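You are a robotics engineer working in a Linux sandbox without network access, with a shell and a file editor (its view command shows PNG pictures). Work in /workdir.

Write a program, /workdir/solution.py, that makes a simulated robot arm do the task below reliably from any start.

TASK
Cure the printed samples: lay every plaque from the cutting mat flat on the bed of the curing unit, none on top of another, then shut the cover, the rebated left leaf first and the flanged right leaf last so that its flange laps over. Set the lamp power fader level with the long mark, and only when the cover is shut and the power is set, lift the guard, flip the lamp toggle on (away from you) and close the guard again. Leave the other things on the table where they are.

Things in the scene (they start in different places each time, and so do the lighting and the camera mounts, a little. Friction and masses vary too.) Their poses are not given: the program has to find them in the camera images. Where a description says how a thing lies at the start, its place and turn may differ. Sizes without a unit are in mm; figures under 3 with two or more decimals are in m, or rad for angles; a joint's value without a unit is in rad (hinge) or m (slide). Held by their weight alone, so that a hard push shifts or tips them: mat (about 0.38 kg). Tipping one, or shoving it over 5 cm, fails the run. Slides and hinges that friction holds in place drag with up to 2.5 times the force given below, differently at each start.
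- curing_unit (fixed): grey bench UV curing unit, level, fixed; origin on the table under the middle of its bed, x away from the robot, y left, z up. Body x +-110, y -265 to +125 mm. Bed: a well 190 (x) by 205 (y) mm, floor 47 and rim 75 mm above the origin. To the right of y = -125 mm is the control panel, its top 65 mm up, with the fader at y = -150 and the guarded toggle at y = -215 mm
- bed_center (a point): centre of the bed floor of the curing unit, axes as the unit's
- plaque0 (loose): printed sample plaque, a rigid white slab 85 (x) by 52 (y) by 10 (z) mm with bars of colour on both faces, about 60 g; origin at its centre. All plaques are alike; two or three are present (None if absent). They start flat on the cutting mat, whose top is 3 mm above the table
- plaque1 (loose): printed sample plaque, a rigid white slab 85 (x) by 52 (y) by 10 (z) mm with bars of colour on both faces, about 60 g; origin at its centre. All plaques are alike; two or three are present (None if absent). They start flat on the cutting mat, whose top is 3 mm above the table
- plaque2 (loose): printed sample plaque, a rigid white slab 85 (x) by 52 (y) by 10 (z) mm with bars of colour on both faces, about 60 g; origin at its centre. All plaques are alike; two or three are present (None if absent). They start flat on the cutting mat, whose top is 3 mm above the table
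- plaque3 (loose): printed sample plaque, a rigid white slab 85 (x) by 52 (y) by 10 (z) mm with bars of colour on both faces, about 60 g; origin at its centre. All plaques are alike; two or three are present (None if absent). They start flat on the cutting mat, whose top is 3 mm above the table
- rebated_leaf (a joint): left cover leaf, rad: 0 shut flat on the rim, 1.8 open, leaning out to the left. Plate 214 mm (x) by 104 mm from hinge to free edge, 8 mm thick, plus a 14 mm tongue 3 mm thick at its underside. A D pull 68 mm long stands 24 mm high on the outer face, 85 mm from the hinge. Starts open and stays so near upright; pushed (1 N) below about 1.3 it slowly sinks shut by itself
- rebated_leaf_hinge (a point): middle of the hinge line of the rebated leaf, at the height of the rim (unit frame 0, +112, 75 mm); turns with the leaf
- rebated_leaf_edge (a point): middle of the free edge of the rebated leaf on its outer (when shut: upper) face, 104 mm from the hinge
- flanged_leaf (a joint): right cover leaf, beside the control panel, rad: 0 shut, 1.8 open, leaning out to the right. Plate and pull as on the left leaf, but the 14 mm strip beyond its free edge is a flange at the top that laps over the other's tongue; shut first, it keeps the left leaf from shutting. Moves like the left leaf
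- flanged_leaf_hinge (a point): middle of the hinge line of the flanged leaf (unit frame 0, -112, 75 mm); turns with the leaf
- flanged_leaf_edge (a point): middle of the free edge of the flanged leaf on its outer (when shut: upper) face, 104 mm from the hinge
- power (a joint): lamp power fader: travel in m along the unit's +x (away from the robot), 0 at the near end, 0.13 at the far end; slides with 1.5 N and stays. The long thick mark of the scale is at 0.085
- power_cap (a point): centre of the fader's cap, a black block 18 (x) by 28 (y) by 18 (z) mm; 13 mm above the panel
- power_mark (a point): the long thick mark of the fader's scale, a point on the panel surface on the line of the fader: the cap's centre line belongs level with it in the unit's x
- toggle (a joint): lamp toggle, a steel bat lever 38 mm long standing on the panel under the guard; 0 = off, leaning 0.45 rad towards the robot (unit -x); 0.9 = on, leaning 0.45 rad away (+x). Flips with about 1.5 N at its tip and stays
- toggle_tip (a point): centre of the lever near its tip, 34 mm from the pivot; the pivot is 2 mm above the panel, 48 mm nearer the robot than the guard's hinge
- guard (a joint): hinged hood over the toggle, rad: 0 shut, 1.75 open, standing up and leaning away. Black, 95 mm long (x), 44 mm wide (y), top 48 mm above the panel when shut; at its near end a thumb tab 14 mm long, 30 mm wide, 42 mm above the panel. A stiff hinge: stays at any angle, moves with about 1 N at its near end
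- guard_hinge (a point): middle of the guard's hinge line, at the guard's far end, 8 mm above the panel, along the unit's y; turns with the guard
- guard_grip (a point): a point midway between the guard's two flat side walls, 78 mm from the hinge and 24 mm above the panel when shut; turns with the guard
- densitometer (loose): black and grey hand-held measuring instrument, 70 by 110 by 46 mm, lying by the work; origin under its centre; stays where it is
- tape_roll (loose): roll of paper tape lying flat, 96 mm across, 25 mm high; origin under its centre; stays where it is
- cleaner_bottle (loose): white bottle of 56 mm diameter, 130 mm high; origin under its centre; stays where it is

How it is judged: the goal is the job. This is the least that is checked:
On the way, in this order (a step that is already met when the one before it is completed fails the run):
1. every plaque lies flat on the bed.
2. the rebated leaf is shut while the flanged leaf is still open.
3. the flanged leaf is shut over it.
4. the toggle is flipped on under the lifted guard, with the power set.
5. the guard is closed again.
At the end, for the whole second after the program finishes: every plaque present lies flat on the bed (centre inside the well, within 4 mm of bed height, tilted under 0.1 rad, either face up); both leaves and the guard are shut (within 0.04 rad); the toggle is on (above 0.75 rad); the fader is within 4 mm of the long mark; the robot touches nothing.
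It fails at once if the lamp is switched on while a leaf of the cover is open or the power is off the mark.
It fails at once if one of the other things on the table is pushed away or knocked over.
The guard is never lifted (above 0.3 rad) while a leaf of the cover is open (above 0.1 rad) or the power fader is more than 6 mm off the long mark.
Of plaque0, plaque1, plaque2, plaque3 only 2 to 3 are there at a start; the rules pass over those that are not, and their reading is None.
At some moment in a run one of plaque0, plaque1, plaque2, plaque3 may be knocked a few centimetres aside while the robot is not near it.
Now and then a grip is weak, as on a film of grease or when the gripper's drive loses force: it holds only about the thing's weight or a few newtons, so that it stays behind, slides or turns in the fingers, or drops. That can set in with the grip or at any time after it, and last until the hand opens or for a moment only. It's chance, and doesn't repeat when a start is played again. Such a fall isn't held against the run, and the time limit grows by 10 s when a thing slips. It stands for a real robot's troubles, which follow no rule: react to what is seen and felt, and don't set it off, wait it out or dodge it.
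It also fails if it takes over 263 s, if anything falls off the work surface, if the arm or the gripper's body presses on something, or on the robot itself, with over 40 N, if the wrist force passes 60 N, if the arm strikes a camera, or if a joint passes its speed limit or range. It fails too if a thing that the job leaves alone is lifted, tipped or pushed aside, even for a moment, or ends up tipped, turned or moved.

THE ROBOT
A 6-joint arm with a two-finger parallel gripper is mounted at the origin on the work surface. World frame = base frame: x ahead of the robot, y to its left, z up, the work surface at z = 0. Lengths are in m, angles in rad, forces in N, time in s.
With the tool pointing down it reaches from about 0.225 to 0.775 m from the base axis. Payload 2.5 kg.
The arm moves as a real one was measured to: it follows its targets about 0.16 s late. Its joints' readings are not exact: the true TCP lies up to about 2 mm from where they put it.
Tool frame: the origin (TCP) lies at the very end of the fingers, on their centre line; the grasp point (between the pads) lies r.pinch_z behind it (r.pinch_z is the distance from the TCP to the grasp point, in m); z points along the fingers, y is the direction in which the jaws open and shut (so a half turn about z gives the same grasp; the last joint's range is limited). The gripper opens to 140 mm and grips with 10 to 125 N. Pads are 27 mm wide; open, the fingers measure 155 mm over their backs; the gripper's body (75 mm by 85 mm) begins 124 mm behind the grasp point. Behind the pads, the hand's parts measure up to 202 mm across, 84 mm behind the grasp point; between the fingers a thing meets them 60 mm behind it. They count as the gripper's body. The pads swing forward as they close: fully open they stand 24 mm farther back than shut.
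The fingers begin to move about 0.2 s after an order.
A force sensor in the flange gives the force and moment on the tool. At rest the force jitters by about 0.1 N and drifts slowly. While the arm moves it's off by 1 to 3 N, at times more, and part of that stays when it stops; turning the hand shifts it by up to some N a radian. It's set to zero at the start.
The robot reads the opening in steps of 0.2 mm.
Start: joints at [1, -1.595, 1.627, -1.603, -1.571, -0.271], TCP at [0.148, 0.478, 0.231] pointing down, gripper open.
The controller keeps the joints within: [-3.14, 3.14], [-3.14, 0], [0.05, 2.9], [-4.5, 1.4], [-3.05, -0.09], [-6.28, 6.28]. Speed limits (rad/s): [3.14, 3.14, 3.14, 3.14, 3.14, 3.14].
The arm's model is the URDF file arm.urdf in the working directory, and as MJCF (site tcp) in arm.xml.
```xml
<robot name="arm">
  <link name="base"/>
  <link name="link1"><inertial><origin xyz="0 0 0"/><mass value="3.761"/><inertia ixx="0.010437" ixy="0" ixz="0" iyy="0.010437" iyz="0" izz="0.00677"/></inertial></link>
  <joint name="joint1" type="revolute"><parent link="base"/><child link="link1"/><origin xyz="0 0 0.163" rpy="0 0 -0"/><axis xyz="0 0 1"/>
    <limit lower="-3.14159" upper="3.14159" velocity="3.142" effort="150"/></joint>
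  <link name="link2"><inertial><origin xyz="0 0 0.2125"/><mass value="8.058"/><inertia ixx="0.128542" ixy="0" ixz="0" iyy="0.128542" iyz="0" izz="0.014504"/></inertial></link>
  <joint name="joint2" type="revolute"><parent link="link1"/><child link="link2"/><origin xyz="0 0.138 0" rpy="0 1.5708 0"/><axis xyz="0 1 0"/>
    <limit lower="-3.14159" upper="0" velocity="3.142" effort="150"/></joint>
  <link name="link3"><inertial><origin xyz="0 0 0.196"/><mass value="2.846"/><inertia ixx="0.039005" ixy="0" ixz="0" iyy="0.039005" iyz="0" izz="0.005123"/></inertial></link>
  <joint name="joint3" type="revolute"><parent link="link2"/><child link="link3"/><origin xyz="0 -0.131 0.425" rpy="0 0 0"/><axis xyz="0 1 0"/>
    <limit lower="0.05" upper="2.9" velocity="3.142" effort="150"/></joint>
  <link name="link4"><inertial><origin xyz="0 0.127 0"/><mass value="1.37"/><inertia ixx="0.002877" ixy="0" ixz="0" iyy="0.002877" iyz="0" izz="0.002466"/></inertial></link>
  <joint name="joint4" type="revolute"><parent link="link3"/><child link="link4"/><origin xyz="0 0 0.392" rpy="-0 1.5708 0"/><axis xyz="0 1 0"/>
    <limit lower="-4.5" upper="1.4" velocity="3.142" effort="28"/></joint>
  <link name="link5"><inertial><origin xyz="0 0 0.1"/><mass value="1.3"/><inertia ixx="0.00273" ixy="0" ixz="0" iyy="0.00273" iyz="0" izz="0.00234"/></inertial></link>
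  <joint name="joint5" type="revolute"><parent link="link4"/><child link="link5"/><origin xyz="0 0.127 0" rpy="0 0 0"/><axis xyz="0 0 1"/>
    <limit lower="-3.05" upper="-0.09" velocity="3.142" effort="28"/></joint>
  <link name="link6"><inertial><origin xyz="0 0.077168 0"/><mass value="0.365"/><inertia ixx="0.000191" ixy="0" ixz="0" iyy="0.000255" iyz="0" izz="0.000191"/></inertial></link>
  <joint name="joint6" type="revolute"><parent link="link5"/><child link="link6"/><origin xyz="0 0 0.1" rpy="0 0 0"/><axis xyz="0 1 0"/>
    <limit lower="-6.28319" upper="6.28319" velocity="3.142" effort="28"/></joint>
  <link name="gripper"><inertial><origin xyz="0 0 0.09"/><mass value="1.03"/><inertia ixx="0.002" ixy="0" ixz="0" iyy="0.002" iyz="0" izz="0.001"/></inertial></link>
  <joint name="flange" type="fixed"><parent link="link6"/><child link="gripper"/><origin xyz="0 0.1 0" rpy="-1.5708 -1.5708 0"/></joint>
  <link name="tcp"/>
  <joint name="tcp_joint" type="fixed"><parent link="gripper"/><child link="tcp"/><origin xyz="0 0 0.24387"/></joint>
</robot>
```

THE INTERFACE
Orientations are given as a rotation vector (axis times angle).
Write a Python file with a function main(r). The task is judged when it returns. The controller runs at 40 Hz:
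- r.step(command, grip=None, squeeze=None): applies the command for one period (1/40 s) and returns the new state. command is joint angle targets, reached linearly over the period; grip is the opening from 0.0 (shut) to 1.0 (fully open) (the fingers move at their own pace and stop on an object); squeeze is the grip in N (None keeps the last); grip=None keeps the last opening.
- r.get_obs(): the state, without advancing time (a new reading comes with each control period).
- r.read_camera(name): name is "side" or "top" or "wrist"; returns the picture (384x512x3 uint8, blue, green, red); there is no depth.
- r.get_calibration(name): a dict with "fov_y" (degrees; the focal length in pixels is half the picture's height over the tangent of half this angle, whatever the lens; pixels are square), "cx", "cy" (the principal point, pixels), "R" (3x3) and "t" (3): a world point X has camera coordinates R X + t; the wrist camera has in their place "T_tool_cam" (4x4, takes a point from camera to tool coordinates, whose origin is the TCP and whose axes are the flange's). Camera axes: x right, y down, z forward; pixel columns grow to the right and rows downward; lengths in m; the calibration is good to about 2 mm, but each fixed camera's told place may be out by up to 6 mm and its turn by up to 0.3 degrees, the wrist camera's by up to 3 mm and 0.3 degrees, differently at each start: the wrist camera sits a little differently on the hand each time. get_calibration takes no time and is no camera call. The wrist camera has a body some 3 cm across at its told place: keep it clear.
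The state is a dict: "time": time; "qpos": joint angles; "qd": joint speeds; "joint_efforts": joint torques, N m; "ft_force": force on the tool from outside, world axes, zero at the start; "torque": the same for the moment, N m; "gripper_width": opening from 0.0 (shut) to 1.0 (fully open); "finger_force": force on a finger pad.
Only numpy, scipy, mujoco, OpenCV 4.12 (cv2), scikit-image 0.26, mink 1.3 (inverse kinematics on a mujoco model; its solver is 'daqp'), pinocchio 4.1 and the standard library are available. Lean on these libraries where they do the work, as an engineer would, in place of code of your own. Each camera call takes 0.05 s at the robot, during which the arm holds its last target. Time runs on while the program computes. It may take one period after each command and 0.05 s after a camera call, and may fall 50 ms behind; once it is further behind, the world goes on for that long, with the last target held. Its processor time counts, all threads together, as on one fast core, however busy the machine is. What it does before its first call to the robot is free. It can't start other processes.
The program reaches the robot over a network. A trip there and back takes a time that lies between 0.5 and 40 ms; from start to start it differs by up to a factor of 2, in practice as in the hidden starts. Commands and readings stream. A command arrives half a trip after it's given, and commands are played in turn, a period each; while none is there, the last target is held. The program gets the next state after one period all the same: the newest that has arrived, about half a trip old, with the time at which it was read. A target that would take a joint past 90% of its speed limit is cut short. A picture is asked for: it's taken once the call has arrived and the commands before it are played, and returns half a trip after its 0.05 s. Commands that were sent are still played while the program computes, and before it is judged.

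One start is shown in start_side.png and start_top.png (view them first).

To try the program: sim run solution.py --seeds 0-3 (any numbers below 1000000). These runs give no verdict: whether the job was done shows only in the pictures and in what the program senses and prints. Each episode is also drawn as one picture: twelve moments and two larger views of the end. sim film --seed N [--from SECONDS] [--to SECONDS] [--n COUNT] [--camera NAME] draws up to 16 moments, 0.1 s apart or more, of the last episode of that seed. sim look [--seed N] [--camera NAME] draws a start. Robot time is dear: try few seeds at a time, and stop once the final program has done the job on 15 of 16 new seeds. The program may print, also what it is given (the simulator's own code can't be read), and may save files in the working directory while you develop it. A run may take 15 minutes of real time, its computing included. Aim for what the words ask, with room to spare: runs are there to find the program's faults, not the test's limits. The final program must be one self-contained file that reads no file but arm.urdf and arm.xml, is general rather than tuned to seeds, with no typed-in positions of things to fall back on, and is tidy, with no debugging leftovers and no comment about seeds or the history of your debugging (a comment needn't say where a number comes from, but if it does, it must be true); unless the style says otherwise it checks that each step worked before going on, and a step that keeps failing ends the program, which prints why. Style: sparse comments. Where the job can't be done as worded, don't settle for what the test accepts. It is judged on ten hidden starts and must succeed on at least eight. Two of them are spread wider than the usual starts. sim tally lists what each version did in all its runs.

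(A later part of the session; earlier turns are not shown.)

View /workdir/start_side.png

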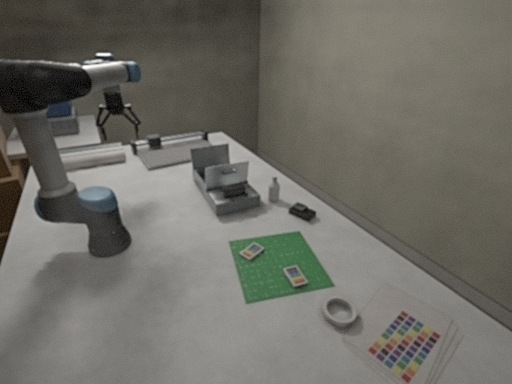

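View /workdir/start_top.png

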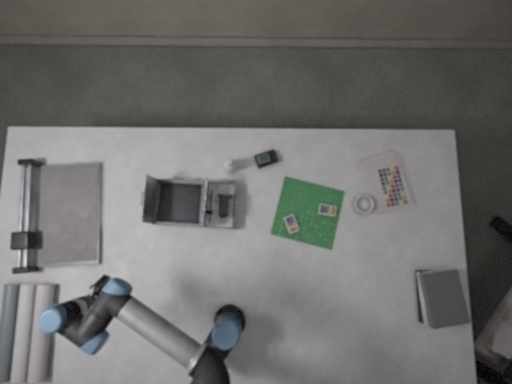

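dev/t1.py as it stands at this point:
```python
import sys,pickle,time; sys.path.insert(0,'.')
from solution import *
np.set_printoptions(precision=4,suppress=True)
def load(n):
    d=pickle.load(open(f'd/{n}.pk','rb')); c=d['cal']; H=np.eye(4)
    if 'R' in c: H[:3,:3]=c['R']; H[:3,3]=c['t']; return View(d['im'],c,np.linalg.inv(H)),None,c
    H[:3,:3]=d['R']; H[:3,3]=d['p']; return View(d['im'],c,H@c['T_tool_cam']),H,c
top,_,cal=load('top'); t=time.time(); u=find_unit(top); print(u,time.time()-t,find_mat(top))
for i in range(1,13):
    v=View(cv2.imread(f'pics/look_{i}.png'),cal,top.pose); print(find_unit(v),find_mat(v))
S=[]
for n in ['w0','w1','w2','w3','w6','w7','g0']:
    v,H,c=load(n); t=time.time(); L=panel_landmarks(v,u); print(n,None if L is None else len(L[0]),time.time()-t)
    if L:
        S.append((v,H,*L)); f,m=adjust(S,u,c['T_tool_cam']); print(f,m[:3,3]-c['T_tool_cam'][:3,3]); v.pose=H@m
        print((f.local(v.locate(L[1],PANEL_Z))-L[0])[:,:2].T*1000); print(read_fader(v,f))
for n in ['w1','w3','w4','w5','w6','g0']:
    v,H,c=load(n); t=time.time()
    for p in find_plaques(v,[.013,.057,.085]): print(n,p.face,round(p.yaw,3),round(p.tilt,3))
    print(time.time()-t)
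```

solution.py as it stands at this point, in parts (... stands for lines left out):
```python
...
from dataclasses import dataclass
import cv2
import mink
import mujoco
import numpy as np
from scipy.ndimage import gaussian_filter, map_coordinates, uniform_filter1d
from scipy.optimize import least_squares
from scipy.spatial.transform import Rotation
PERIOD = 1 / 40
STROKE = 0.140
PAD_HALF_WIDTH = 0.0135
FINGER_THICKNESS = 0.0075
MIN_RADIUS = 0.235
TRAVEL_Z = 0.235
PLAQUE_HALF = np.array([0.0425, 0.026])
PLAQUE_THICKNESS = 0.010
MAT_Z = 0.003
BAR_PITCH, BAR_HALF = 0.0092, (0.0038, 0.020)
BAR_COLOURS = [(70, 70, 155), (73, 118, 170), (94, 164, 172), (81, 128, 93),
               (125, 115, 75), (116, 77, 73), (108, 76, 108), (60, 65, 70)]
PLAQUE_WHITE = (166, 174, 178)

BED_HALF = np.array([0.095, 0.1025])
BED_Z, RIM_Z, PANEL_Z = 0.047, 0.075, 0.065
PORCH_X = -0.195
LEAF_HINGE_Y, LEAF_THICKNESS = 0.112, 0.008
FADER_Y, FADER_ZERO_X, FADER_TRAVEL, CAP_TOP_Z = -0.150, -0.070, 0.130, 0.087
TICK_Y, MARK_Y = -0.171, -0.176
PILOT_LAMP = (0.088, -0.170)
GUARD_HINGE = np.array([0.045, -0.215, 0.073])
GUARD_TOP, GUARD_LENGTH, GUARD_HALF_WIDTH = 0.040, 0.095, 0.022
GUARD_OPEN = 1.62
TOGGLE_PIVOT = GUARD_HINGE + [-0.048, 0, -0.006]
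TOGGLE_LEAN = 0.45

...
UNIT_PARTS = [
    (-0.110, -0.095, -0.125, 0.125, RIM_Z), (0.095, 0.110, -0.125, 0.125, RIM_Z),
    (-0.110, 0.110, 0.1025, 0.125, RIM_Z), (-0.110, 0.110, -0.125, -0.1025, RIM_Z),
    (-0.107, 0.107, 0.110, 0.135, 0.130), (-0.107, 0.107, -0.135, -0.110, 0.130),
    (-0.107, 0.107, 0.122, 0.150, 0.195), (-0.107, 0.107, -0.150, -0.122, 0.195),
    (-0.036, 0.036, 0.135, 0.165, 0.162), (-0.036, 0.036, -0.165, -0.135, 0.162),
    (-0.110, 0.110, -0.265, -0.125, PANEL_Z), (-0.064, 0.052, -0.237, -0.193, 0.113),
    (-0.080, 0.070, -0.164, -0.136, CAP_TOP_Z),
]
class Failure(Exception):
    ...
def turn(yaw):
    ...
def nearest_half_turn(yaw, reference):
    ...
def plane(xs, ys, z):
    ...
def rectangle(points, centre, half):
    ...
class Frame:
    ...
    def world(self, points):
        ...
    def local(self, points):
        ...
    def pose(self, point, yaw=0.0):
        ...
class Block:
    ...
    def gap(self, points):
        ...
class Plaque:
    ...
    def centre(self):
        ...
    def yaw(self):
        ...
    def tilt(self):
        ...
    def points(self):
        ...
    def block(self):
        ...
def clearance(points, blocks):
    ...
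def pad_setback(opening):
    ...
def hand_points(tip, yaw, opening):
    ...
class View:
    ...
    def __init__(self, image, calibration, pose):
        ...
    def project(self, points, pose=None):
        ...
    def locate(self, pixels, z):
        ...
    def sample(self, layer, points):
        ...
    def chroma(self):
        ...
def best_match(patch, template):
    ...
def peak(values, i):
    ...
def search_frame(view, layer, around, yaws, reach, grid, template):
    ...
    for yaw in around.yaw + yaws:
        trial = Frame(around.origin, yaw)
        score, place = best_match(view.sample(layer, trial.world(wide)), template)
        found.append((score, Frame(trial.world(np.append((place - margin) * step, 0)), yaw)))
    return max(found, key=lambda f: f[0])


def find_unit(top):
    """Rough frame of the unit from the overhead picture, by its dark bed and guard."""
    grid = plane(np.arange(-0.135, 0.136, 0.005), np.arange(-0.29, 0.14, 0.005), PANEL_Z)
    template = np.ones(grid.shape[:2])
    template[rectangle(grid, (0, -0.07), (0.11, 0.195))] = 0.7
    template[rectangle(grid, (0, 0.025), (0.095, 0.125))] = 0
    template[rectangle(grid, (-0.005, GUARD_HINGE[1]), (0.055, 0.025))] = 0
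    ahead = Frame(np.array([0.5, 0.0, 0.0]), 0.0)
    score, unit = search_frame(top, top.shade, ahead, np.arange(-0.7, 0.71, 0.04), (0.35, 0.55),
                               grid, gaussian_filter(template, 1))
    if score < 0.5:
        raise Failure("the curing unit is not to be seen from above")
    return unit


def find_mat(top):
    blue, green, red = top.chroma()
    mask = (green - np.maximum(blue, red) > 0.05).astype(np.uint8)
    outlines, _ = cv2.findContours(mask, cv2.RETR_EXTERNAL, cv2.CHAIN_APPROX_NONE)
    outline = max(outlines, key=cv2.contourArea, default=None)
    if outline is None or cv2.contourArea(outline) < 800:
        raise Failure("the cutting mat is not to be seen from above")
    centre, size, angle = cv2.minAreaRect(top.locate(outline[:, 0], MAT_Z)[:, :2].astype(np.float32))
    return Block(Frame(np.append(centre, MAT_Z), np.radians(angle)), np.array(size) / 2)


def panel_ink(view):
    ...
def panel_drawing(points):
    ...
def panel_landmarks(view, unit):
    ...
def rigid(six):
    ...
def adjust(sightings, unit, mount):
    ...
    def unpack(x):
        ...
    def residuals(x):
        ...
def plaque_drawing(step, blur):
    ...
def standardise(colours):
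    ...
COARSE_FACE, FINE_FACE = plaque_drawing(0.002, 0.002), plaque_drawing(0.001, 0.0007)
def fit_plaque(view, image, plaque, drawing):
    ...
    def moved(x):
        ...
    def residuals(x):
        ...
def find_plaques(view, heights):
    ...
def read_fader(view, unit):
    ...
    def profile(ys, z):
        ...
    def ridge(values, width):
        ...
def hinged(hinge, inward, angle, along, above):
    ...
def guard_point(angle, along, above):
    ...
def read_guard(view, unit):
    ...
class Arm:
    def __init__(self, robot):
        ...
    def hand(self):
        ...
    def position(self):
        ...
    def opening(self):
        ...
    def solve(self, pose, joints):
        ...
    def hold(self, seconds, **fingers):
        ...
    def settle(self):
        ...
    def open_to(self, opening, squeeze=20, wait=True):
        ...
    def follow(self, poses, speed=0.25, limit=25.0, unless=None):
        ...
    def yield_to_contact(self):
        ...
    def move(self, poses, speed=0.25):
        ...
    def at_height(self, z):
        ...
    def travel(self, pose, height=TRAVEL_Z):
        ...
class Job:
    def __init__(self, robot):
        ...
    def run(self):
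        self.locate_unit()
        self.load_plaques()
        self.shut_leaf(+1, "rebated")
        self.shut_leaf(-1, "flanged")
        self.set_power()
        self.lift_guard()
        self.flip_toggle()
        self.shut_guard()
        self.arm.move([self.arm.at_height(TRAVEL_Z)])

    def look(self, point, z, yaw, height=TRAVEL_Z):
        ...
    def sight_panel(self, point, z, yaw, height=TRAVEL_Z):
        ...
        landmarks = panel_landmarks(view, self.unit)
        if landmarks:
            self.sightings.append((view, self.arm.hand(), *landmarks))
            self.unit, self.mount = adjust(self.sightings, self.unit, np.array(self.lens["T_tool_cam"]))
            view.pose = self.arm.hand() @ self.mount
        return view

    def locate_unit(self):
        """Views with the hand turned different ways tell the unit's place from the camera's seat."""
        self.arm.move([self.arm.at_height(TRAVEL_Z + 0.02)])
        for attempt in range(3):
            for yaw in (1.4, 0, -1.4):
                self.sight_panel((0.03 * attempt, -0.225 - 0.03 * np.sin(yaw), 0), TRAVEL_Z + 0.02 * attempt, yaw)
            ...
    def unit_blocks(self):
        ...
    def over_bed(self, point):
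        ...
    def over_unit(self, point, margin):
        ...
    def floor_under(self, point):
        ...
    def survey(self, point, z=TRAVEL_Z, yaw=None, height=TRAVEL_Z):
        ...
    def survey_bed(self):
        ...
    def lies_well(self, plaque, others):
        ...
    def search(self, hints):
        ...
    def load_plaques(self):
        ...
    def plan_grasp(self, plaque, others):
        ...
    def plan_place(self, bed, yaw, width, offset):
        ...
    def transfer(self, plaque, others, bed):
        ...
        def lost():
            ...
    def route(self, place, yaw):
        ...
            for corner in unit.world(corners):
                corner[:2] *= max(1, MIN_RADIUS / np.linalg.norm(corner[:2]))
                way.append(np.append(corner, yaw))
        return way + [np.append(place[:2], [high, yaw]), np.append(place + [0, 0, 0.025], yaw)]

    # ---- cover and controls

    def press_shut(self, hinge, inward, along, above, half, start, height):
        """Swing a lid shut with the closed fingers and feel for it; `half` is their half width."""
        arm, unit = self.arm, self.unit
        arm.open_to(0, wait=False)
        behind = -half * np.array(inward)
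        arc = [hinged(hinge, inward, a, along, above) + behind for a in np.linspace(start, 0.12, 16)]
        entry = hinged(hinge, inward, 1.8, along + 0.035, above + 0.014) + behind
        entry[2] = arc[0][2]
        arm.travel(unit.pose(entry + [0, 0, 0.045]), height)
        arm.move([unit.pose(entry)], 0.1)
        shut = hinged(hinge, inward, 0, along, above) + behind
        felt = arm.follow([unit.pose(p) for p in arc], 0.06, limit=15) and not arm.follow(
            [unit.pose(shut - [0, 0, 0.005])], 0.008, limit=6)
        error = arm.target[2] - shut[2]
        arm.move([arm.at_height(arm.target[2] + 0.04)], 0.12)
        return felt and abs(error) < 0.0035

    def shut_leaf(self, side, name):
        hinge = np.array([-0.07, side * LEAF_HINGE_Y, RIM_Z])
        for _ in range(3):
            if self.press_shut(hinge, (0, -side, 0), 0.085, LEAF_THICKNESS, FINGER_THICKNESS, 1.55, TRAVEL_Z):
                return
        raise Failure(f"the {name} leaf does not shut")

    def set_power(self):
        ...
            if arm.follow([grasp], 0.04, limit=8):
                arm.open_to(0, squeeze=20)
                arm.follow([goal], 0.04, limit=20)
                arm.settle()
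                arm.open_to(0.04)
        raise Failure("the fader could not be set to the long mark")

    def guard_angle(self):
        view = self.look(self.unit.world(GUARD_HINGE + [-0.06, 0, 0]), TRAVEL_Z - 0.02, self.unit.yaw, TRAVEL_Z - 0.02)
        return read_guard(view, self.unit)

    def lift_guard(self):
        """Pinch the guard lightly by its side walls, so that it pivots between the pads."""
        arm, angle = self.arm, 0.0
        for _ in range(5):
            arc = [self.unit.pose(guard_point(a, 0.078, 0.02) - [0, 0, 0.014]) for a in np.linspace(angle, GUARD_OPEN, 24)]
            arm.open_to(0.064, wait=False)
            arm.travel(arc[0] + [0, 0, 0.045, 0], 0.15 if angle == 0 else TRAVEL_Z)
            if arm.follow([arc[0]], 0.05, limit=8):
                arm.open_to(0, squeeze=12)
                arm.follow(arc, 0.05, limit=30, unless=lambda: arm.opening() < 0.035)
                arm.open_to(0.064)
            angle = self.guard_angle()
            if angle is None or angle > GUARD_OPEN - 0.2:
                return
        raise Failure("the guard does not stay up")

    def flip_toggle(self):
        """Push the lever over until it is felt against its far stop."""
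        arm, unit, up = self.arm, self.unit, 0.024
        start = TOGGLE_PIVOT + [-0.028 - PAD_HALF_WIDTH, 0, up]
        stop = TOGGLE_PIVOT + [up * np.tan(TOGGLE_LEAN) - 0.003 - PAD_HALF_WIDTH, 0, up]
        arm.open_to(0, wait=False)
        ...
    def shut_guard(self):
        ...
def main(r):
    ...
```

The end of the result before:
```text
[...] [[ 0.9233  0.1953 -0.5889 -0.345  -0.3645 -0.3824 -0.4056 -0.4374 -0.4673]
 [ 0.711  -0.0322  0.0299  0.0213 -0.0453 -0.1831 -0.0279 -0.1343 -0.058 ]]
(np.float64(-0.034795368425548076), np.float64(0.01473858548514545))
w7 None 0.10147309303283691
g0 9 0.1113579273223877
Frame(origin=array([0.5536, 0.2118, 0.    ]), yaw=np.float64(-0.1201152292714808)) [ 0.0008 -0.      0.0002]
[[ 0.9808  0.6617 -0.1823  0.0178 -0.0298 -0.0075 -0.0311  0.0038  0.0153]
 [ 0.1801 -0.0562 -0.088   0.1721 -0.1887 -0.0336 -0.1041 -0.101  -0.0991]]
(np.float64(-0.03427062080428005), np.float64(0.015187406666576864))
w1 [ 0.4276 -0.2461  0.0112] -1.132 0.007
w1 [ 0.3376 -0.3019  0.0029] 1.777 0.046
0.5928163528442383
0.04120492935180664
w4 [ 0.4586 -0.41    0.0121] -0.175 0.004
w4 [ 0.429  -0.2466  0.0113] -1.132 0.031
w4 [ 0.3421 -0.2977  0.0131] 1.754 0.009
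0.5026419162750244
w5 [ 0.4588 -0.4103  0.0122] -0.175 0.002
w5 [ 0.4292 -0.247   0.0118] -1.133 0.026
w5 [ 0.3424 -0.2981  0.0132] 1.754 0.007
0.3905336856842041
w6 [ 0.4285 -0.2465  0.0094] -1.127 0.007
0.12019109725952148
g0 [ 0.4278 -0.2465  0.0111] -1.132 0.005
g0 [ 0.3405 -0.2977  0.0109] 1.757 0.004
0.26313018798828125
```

```bash
cd /workdir; python3 - <<'E'
s=open('solution.py').read()
s=s.replace('''    score, unit = search_frame(top, top.shade, ahead,''','''    shade = np.where(green_mask(top), np.percentile(top.shade, 75), top.shade).astype(np.float32)
    score, unit = search_frame(top, shade, ahead,''')
s=s.replace('''def find_mat(top):
    blue, green, red = top.chroma()
    mask = (green - np.maximum(blue, red) > 0.05).astype(np.uint8)
    outlines, _ = cv2.findContours(mask,''','''def find_mat(top):
    outlines, _ = cv2.findContours(green_mask(top),''')
s=s.replace('''def find_unit(top):''','''def green_mask(view):
    blue, green, red = view.chroma()
    return (green - np.maximum(blue, red) > 0.05).astype(np.uint8)


def find_unit(top):''')
s=s.replace("PILOT_LAMP = (0.088,","PILOT_LAMP = (0.0885,").replace("np.array([-0.07, side","np.array([-0.08, side")
open('solution.py','w').write(s)
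E
cat > dev/hook.py <<'E'

import pickle as _pk, os as _os
np.set_printoptions(precision=4,suppress=True,linewidth=160)
_G={}
def _t(): return '%6.1f'%_G['job'].arm.state['time']
def _wrap(cls,name,show=lambda s,a,r:''):
    f=getattr(cls,name)
    def g(self,*a,**k):
        r=f(self,*a,**k); m=show(self,a,r)
        if m is not None: print(_t(),name,m)
        return r
    setattr(cls,name,g)
_oi=Job.__init__
def _init(self,r):
    _G['job']=self; _G['n']=0; _G['tag']='%04d'%(int(r.get_calibration('top')['cx']*1e4)%10000); _G['log']=[]
    _oi(self,r); print('tag',_G['tag'],'rough',self.unit.origin,round(self.unit.yaw,3),'mat',self.mat.frame.origin)
Job.__init__=_init
def _look(s,a,v):
    n=f"d/{_G['tag']}_{_G['n']:02d}"; _G['n']+=1
    _pk.dump(dict(im=v.image.astype('u1'),cal=s.lens,pose=v.pose,unit=(s.unit.origin,s.unit.yaw),t=s.arm.state['time']),open(n+'.pk','wb'))
_wrap(Job,'look',_look)
_wrap(Job,'locate_unit',lambda s,a,r:f"{s.unit.origin} {s.unit.yaw:.3f} n={[len(x[2]) for x in s.sightings]} dm={(s.mount-s.lens['T_tool_cam'])[:3,3]*1000}")
_wrap(Job,'survey',lambda s,a,r:f"#{_G['n']-1} "+' | '.join('%.0f %.0f %.1f y%.2f t%.2f'%(*s.unit.local(p.face)*1000,p.yaw-s.unit.yaw,p.tilt) for p in r))
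_wrap(Job,'transfer',lambda s,a,r:'ok' if r is None else f'LOST {s.unit.local(r)}')
for _n in('press_shut','guard_angle','flip_toggle'): _wrap(Job,_n,lambda s,a,r:str(r))
_wrap(Arm,'follow',lambda s,a,r:None if r else f"stopped at {_G['job'].unit.local(s.target[:3])*1000} w={s.opening()*1000:.1f}")
_wrap(Arm,'open_to',lambda s,a,r:None if a[0]>0 or s.opening()>.1 or s.state['finger_force']<1 else f"w={s.opening()*1000:.1f} f={s.state['finger_force']:.1f}")
_rf=read_fader
def read_fader(v,u):
    r=_rf(v,u); print(_t(),'fader',None if r is None else np.array(r)*1000); return r
_oh=Arm.hold
def _hold(self,*a,**k):
    r=_oh(self,*a,**k); s=self.state; _G['log'].append([s['time'],*s['qpos'],*self.target,*s['ft_force'],s['gripper_width'],s['finger_force']]); return r
Arm.hold=_hold
_om=main
def main(r):
    try: _om(r)
    finally:
        j=_G['job']; np.save(f"d/{_G['tag']}_log.npy",np.array(_G['log'])); _pk.dump((j.unit.origin,j.unit.yaw),open(f"d/{_G['tag']}_unit.pkl",'wb'))
E
cat > dev/run.sh <<'E'
cd /workdir; cat solution.py $2 dev/hook.py > dev/traced.py; sim run dev/traced.py --seeds $1
E
cat > dev/show.py <<'E'
import sys,pickle,glob,cv2,numpy as np
fs=[f for a in sys.argv[3:] for f in sorted(glob.glob(f'd/{a}.pk'))]; n=int(sys.argv[1]); sc=float(sys.argv[2]); ims=[]
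for f in fs:
    im=cv2.resize(pickle.load(open(f,'rb'))['im'],None,fx=sc,fy=sc,interpolation=cv2.INTER_CUBIC); cv2.putText(im,f[2:-3],(5,18),0,.6,(0,255,255),2); ims.append(im)
while len(ims)%n: ims.append(ims[0]*0)
cv2.imwrite('m.png',np.vstack([np.hstack(ims[i:i+n]) for i in range(0,len(ims),n)]))
E
python3 dev/t1.py | sed -n 4p; time bash dev/run.sh 0
```

```text
Frame(origin=array([0.4959, 0.1193, 0.    ]), yaw=np.float64(-0.21999999999999953)) Block(frame=Frame(origin=array([ 0.4908, -0.1389,  0.003 ]), yaw=np.float64(0.15548135319603543)), half=array([0.1434, 0.148 ]))
seed 0: ran (134.72 s, 1.11 s of it while the program computed)
  peaks (forces smoothed over 0.04 s; joint_speed as a share of its limit): {'wrist_N': 16.05, 'joint_speed': 0.47}
  printed:
    tag 2265 rough [0.5647 0.2201 0.    ] -0.1 mat [ 0.4211 -0.2888  0.003 ]
       8.7 locate_unit [0.5551 0.2121 0.    ] -0.123 n=[9, 9, 9] dm=[ 1.1565  0.1481 -0.2851]
      11.1 survey #3 -17 -630 12.6 y-0.05 t0.01 | -66 -471 11.6 y-1.01 t0.02 | -147 -532 13.1 y1.88 t0.02
      13.2 survey #4 -16 -630 13.6 y-0.06 t0.04 | -146 -532 13.2 y1.88 t0.01
      17.0 open_to w=49.5 f=40.8
      28.1 transfer ok
      30.2 survey #5 44 48 54.8 y-1.57 t0.06
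      33.4 survey #6 -66 -471 11.4 y-1.01 t0.02 | -147 -532 13.0 y1.88 t0.02
      35.8 survey #7 -147 -533 13.1 y1.88 t0.01 | -67 -471 11.7 y-1.01 t0.02
      39.5 open_to w=49.5 f=40.5
      48.5 transfer ok
      50.9 survey #8 43 -48 57.2 y-1.57 t0.02 | -25 51 50.7 y-1.57 t0.12
      54.2 survey #9 -147 -532 13.0 y1.88 t0.01
      56.7 survey #10 -147 -533 13.1 y1.88 t0.03
      60.3 open_to w=49.5 f=40.2
      68.9 transfer ok
      71.3 survey #11 -43 -48 57.3 y1.57 t0.05 | 43 -48 57.6 y-1.57 t0.02 | -25 51 50.1 y-1.57 t0.14
      74.7 survey #12 
      84.4 follow stopped at [-79.9626  34.9062  81.8094] w=0.0
      85.2 press_shut True
      89.5 follow stopped at [ -79.8546 -128.7213  160.8105] w=-0.0
      90.3 press_shut False
      97.5 follow stopped at [-79.9535 -34.8775  81.8166] w=0.0
      98.3 press_shut True
     100.8 fader [-34.206   15.0679]
     103.7 open_to w=16.8 f=21.6
     107.3 fader [15.7087 15.0698]
     111.5 open_to w=43.5 f=15.3
     116.6 guard_angle None
     122.4 follow stopped at [ -10.2229 -214.9362   90.6463] w=0.0
     123.7 flip_toggle None
     131.6 follow stopped at [ -18.0932 -215.0097  111.9057] w=0.0
     132.4 press_shut True
seed 0 drawn, picture: /workdir/pics/film_3_0.png
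1 run

real	1m55.959s
user	0m0.032s
sys	0m0.006s
```

View /workdir/pics/film_3_0.png

```bash
cd /workdir; python3 dev/show.py 4 1 '2265_*'; sim film --seed 0 --from 84 --to 93 --n 12 --camera side
```

View /workdir/m.png

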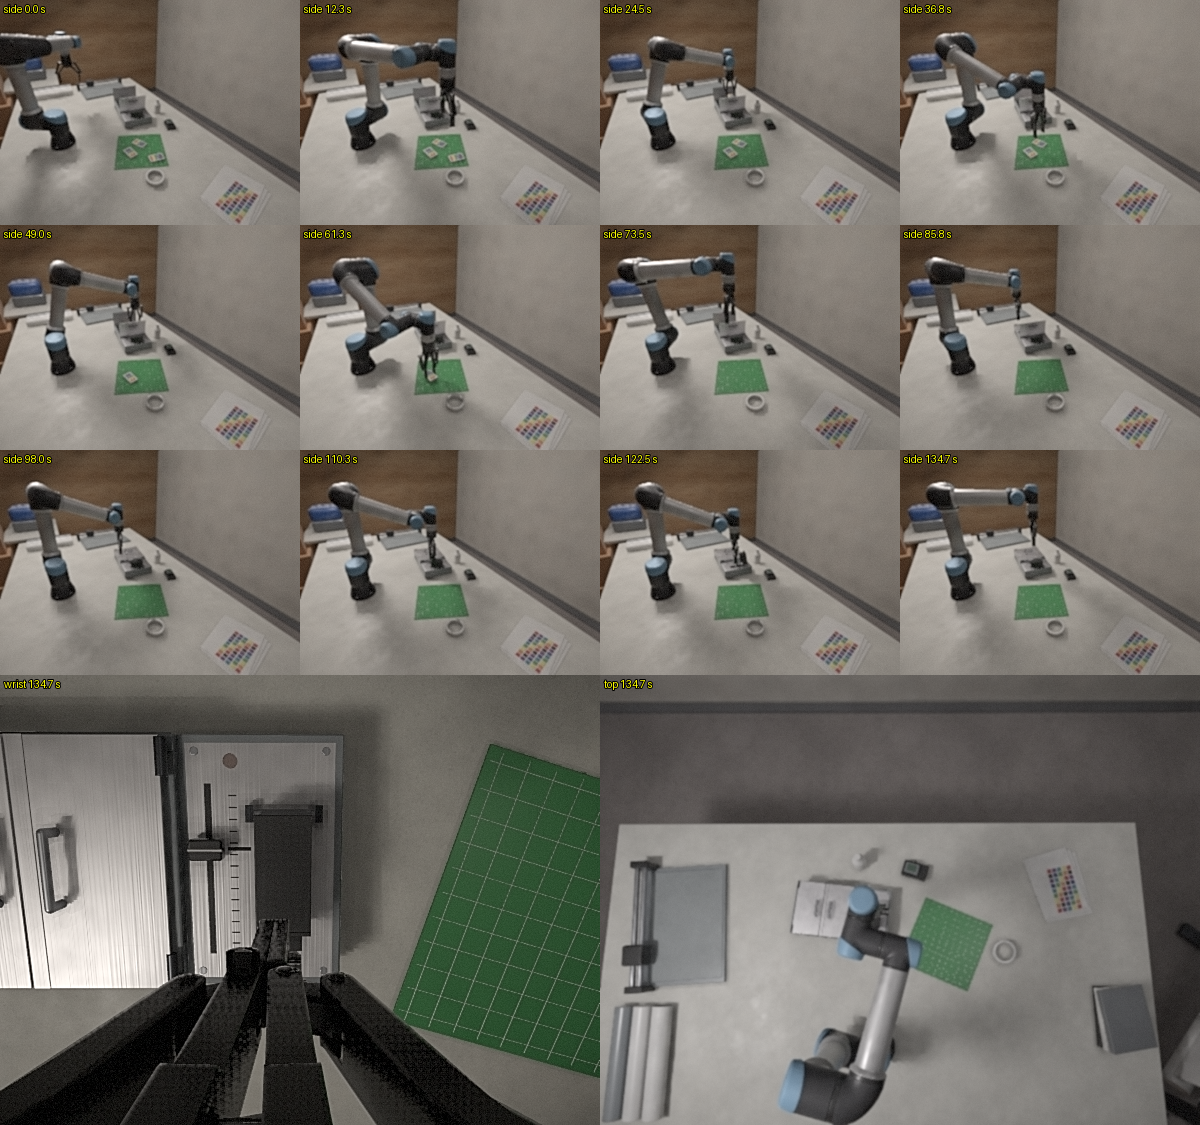

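```text
picture: /workdir/pics/part_0_0.png
```

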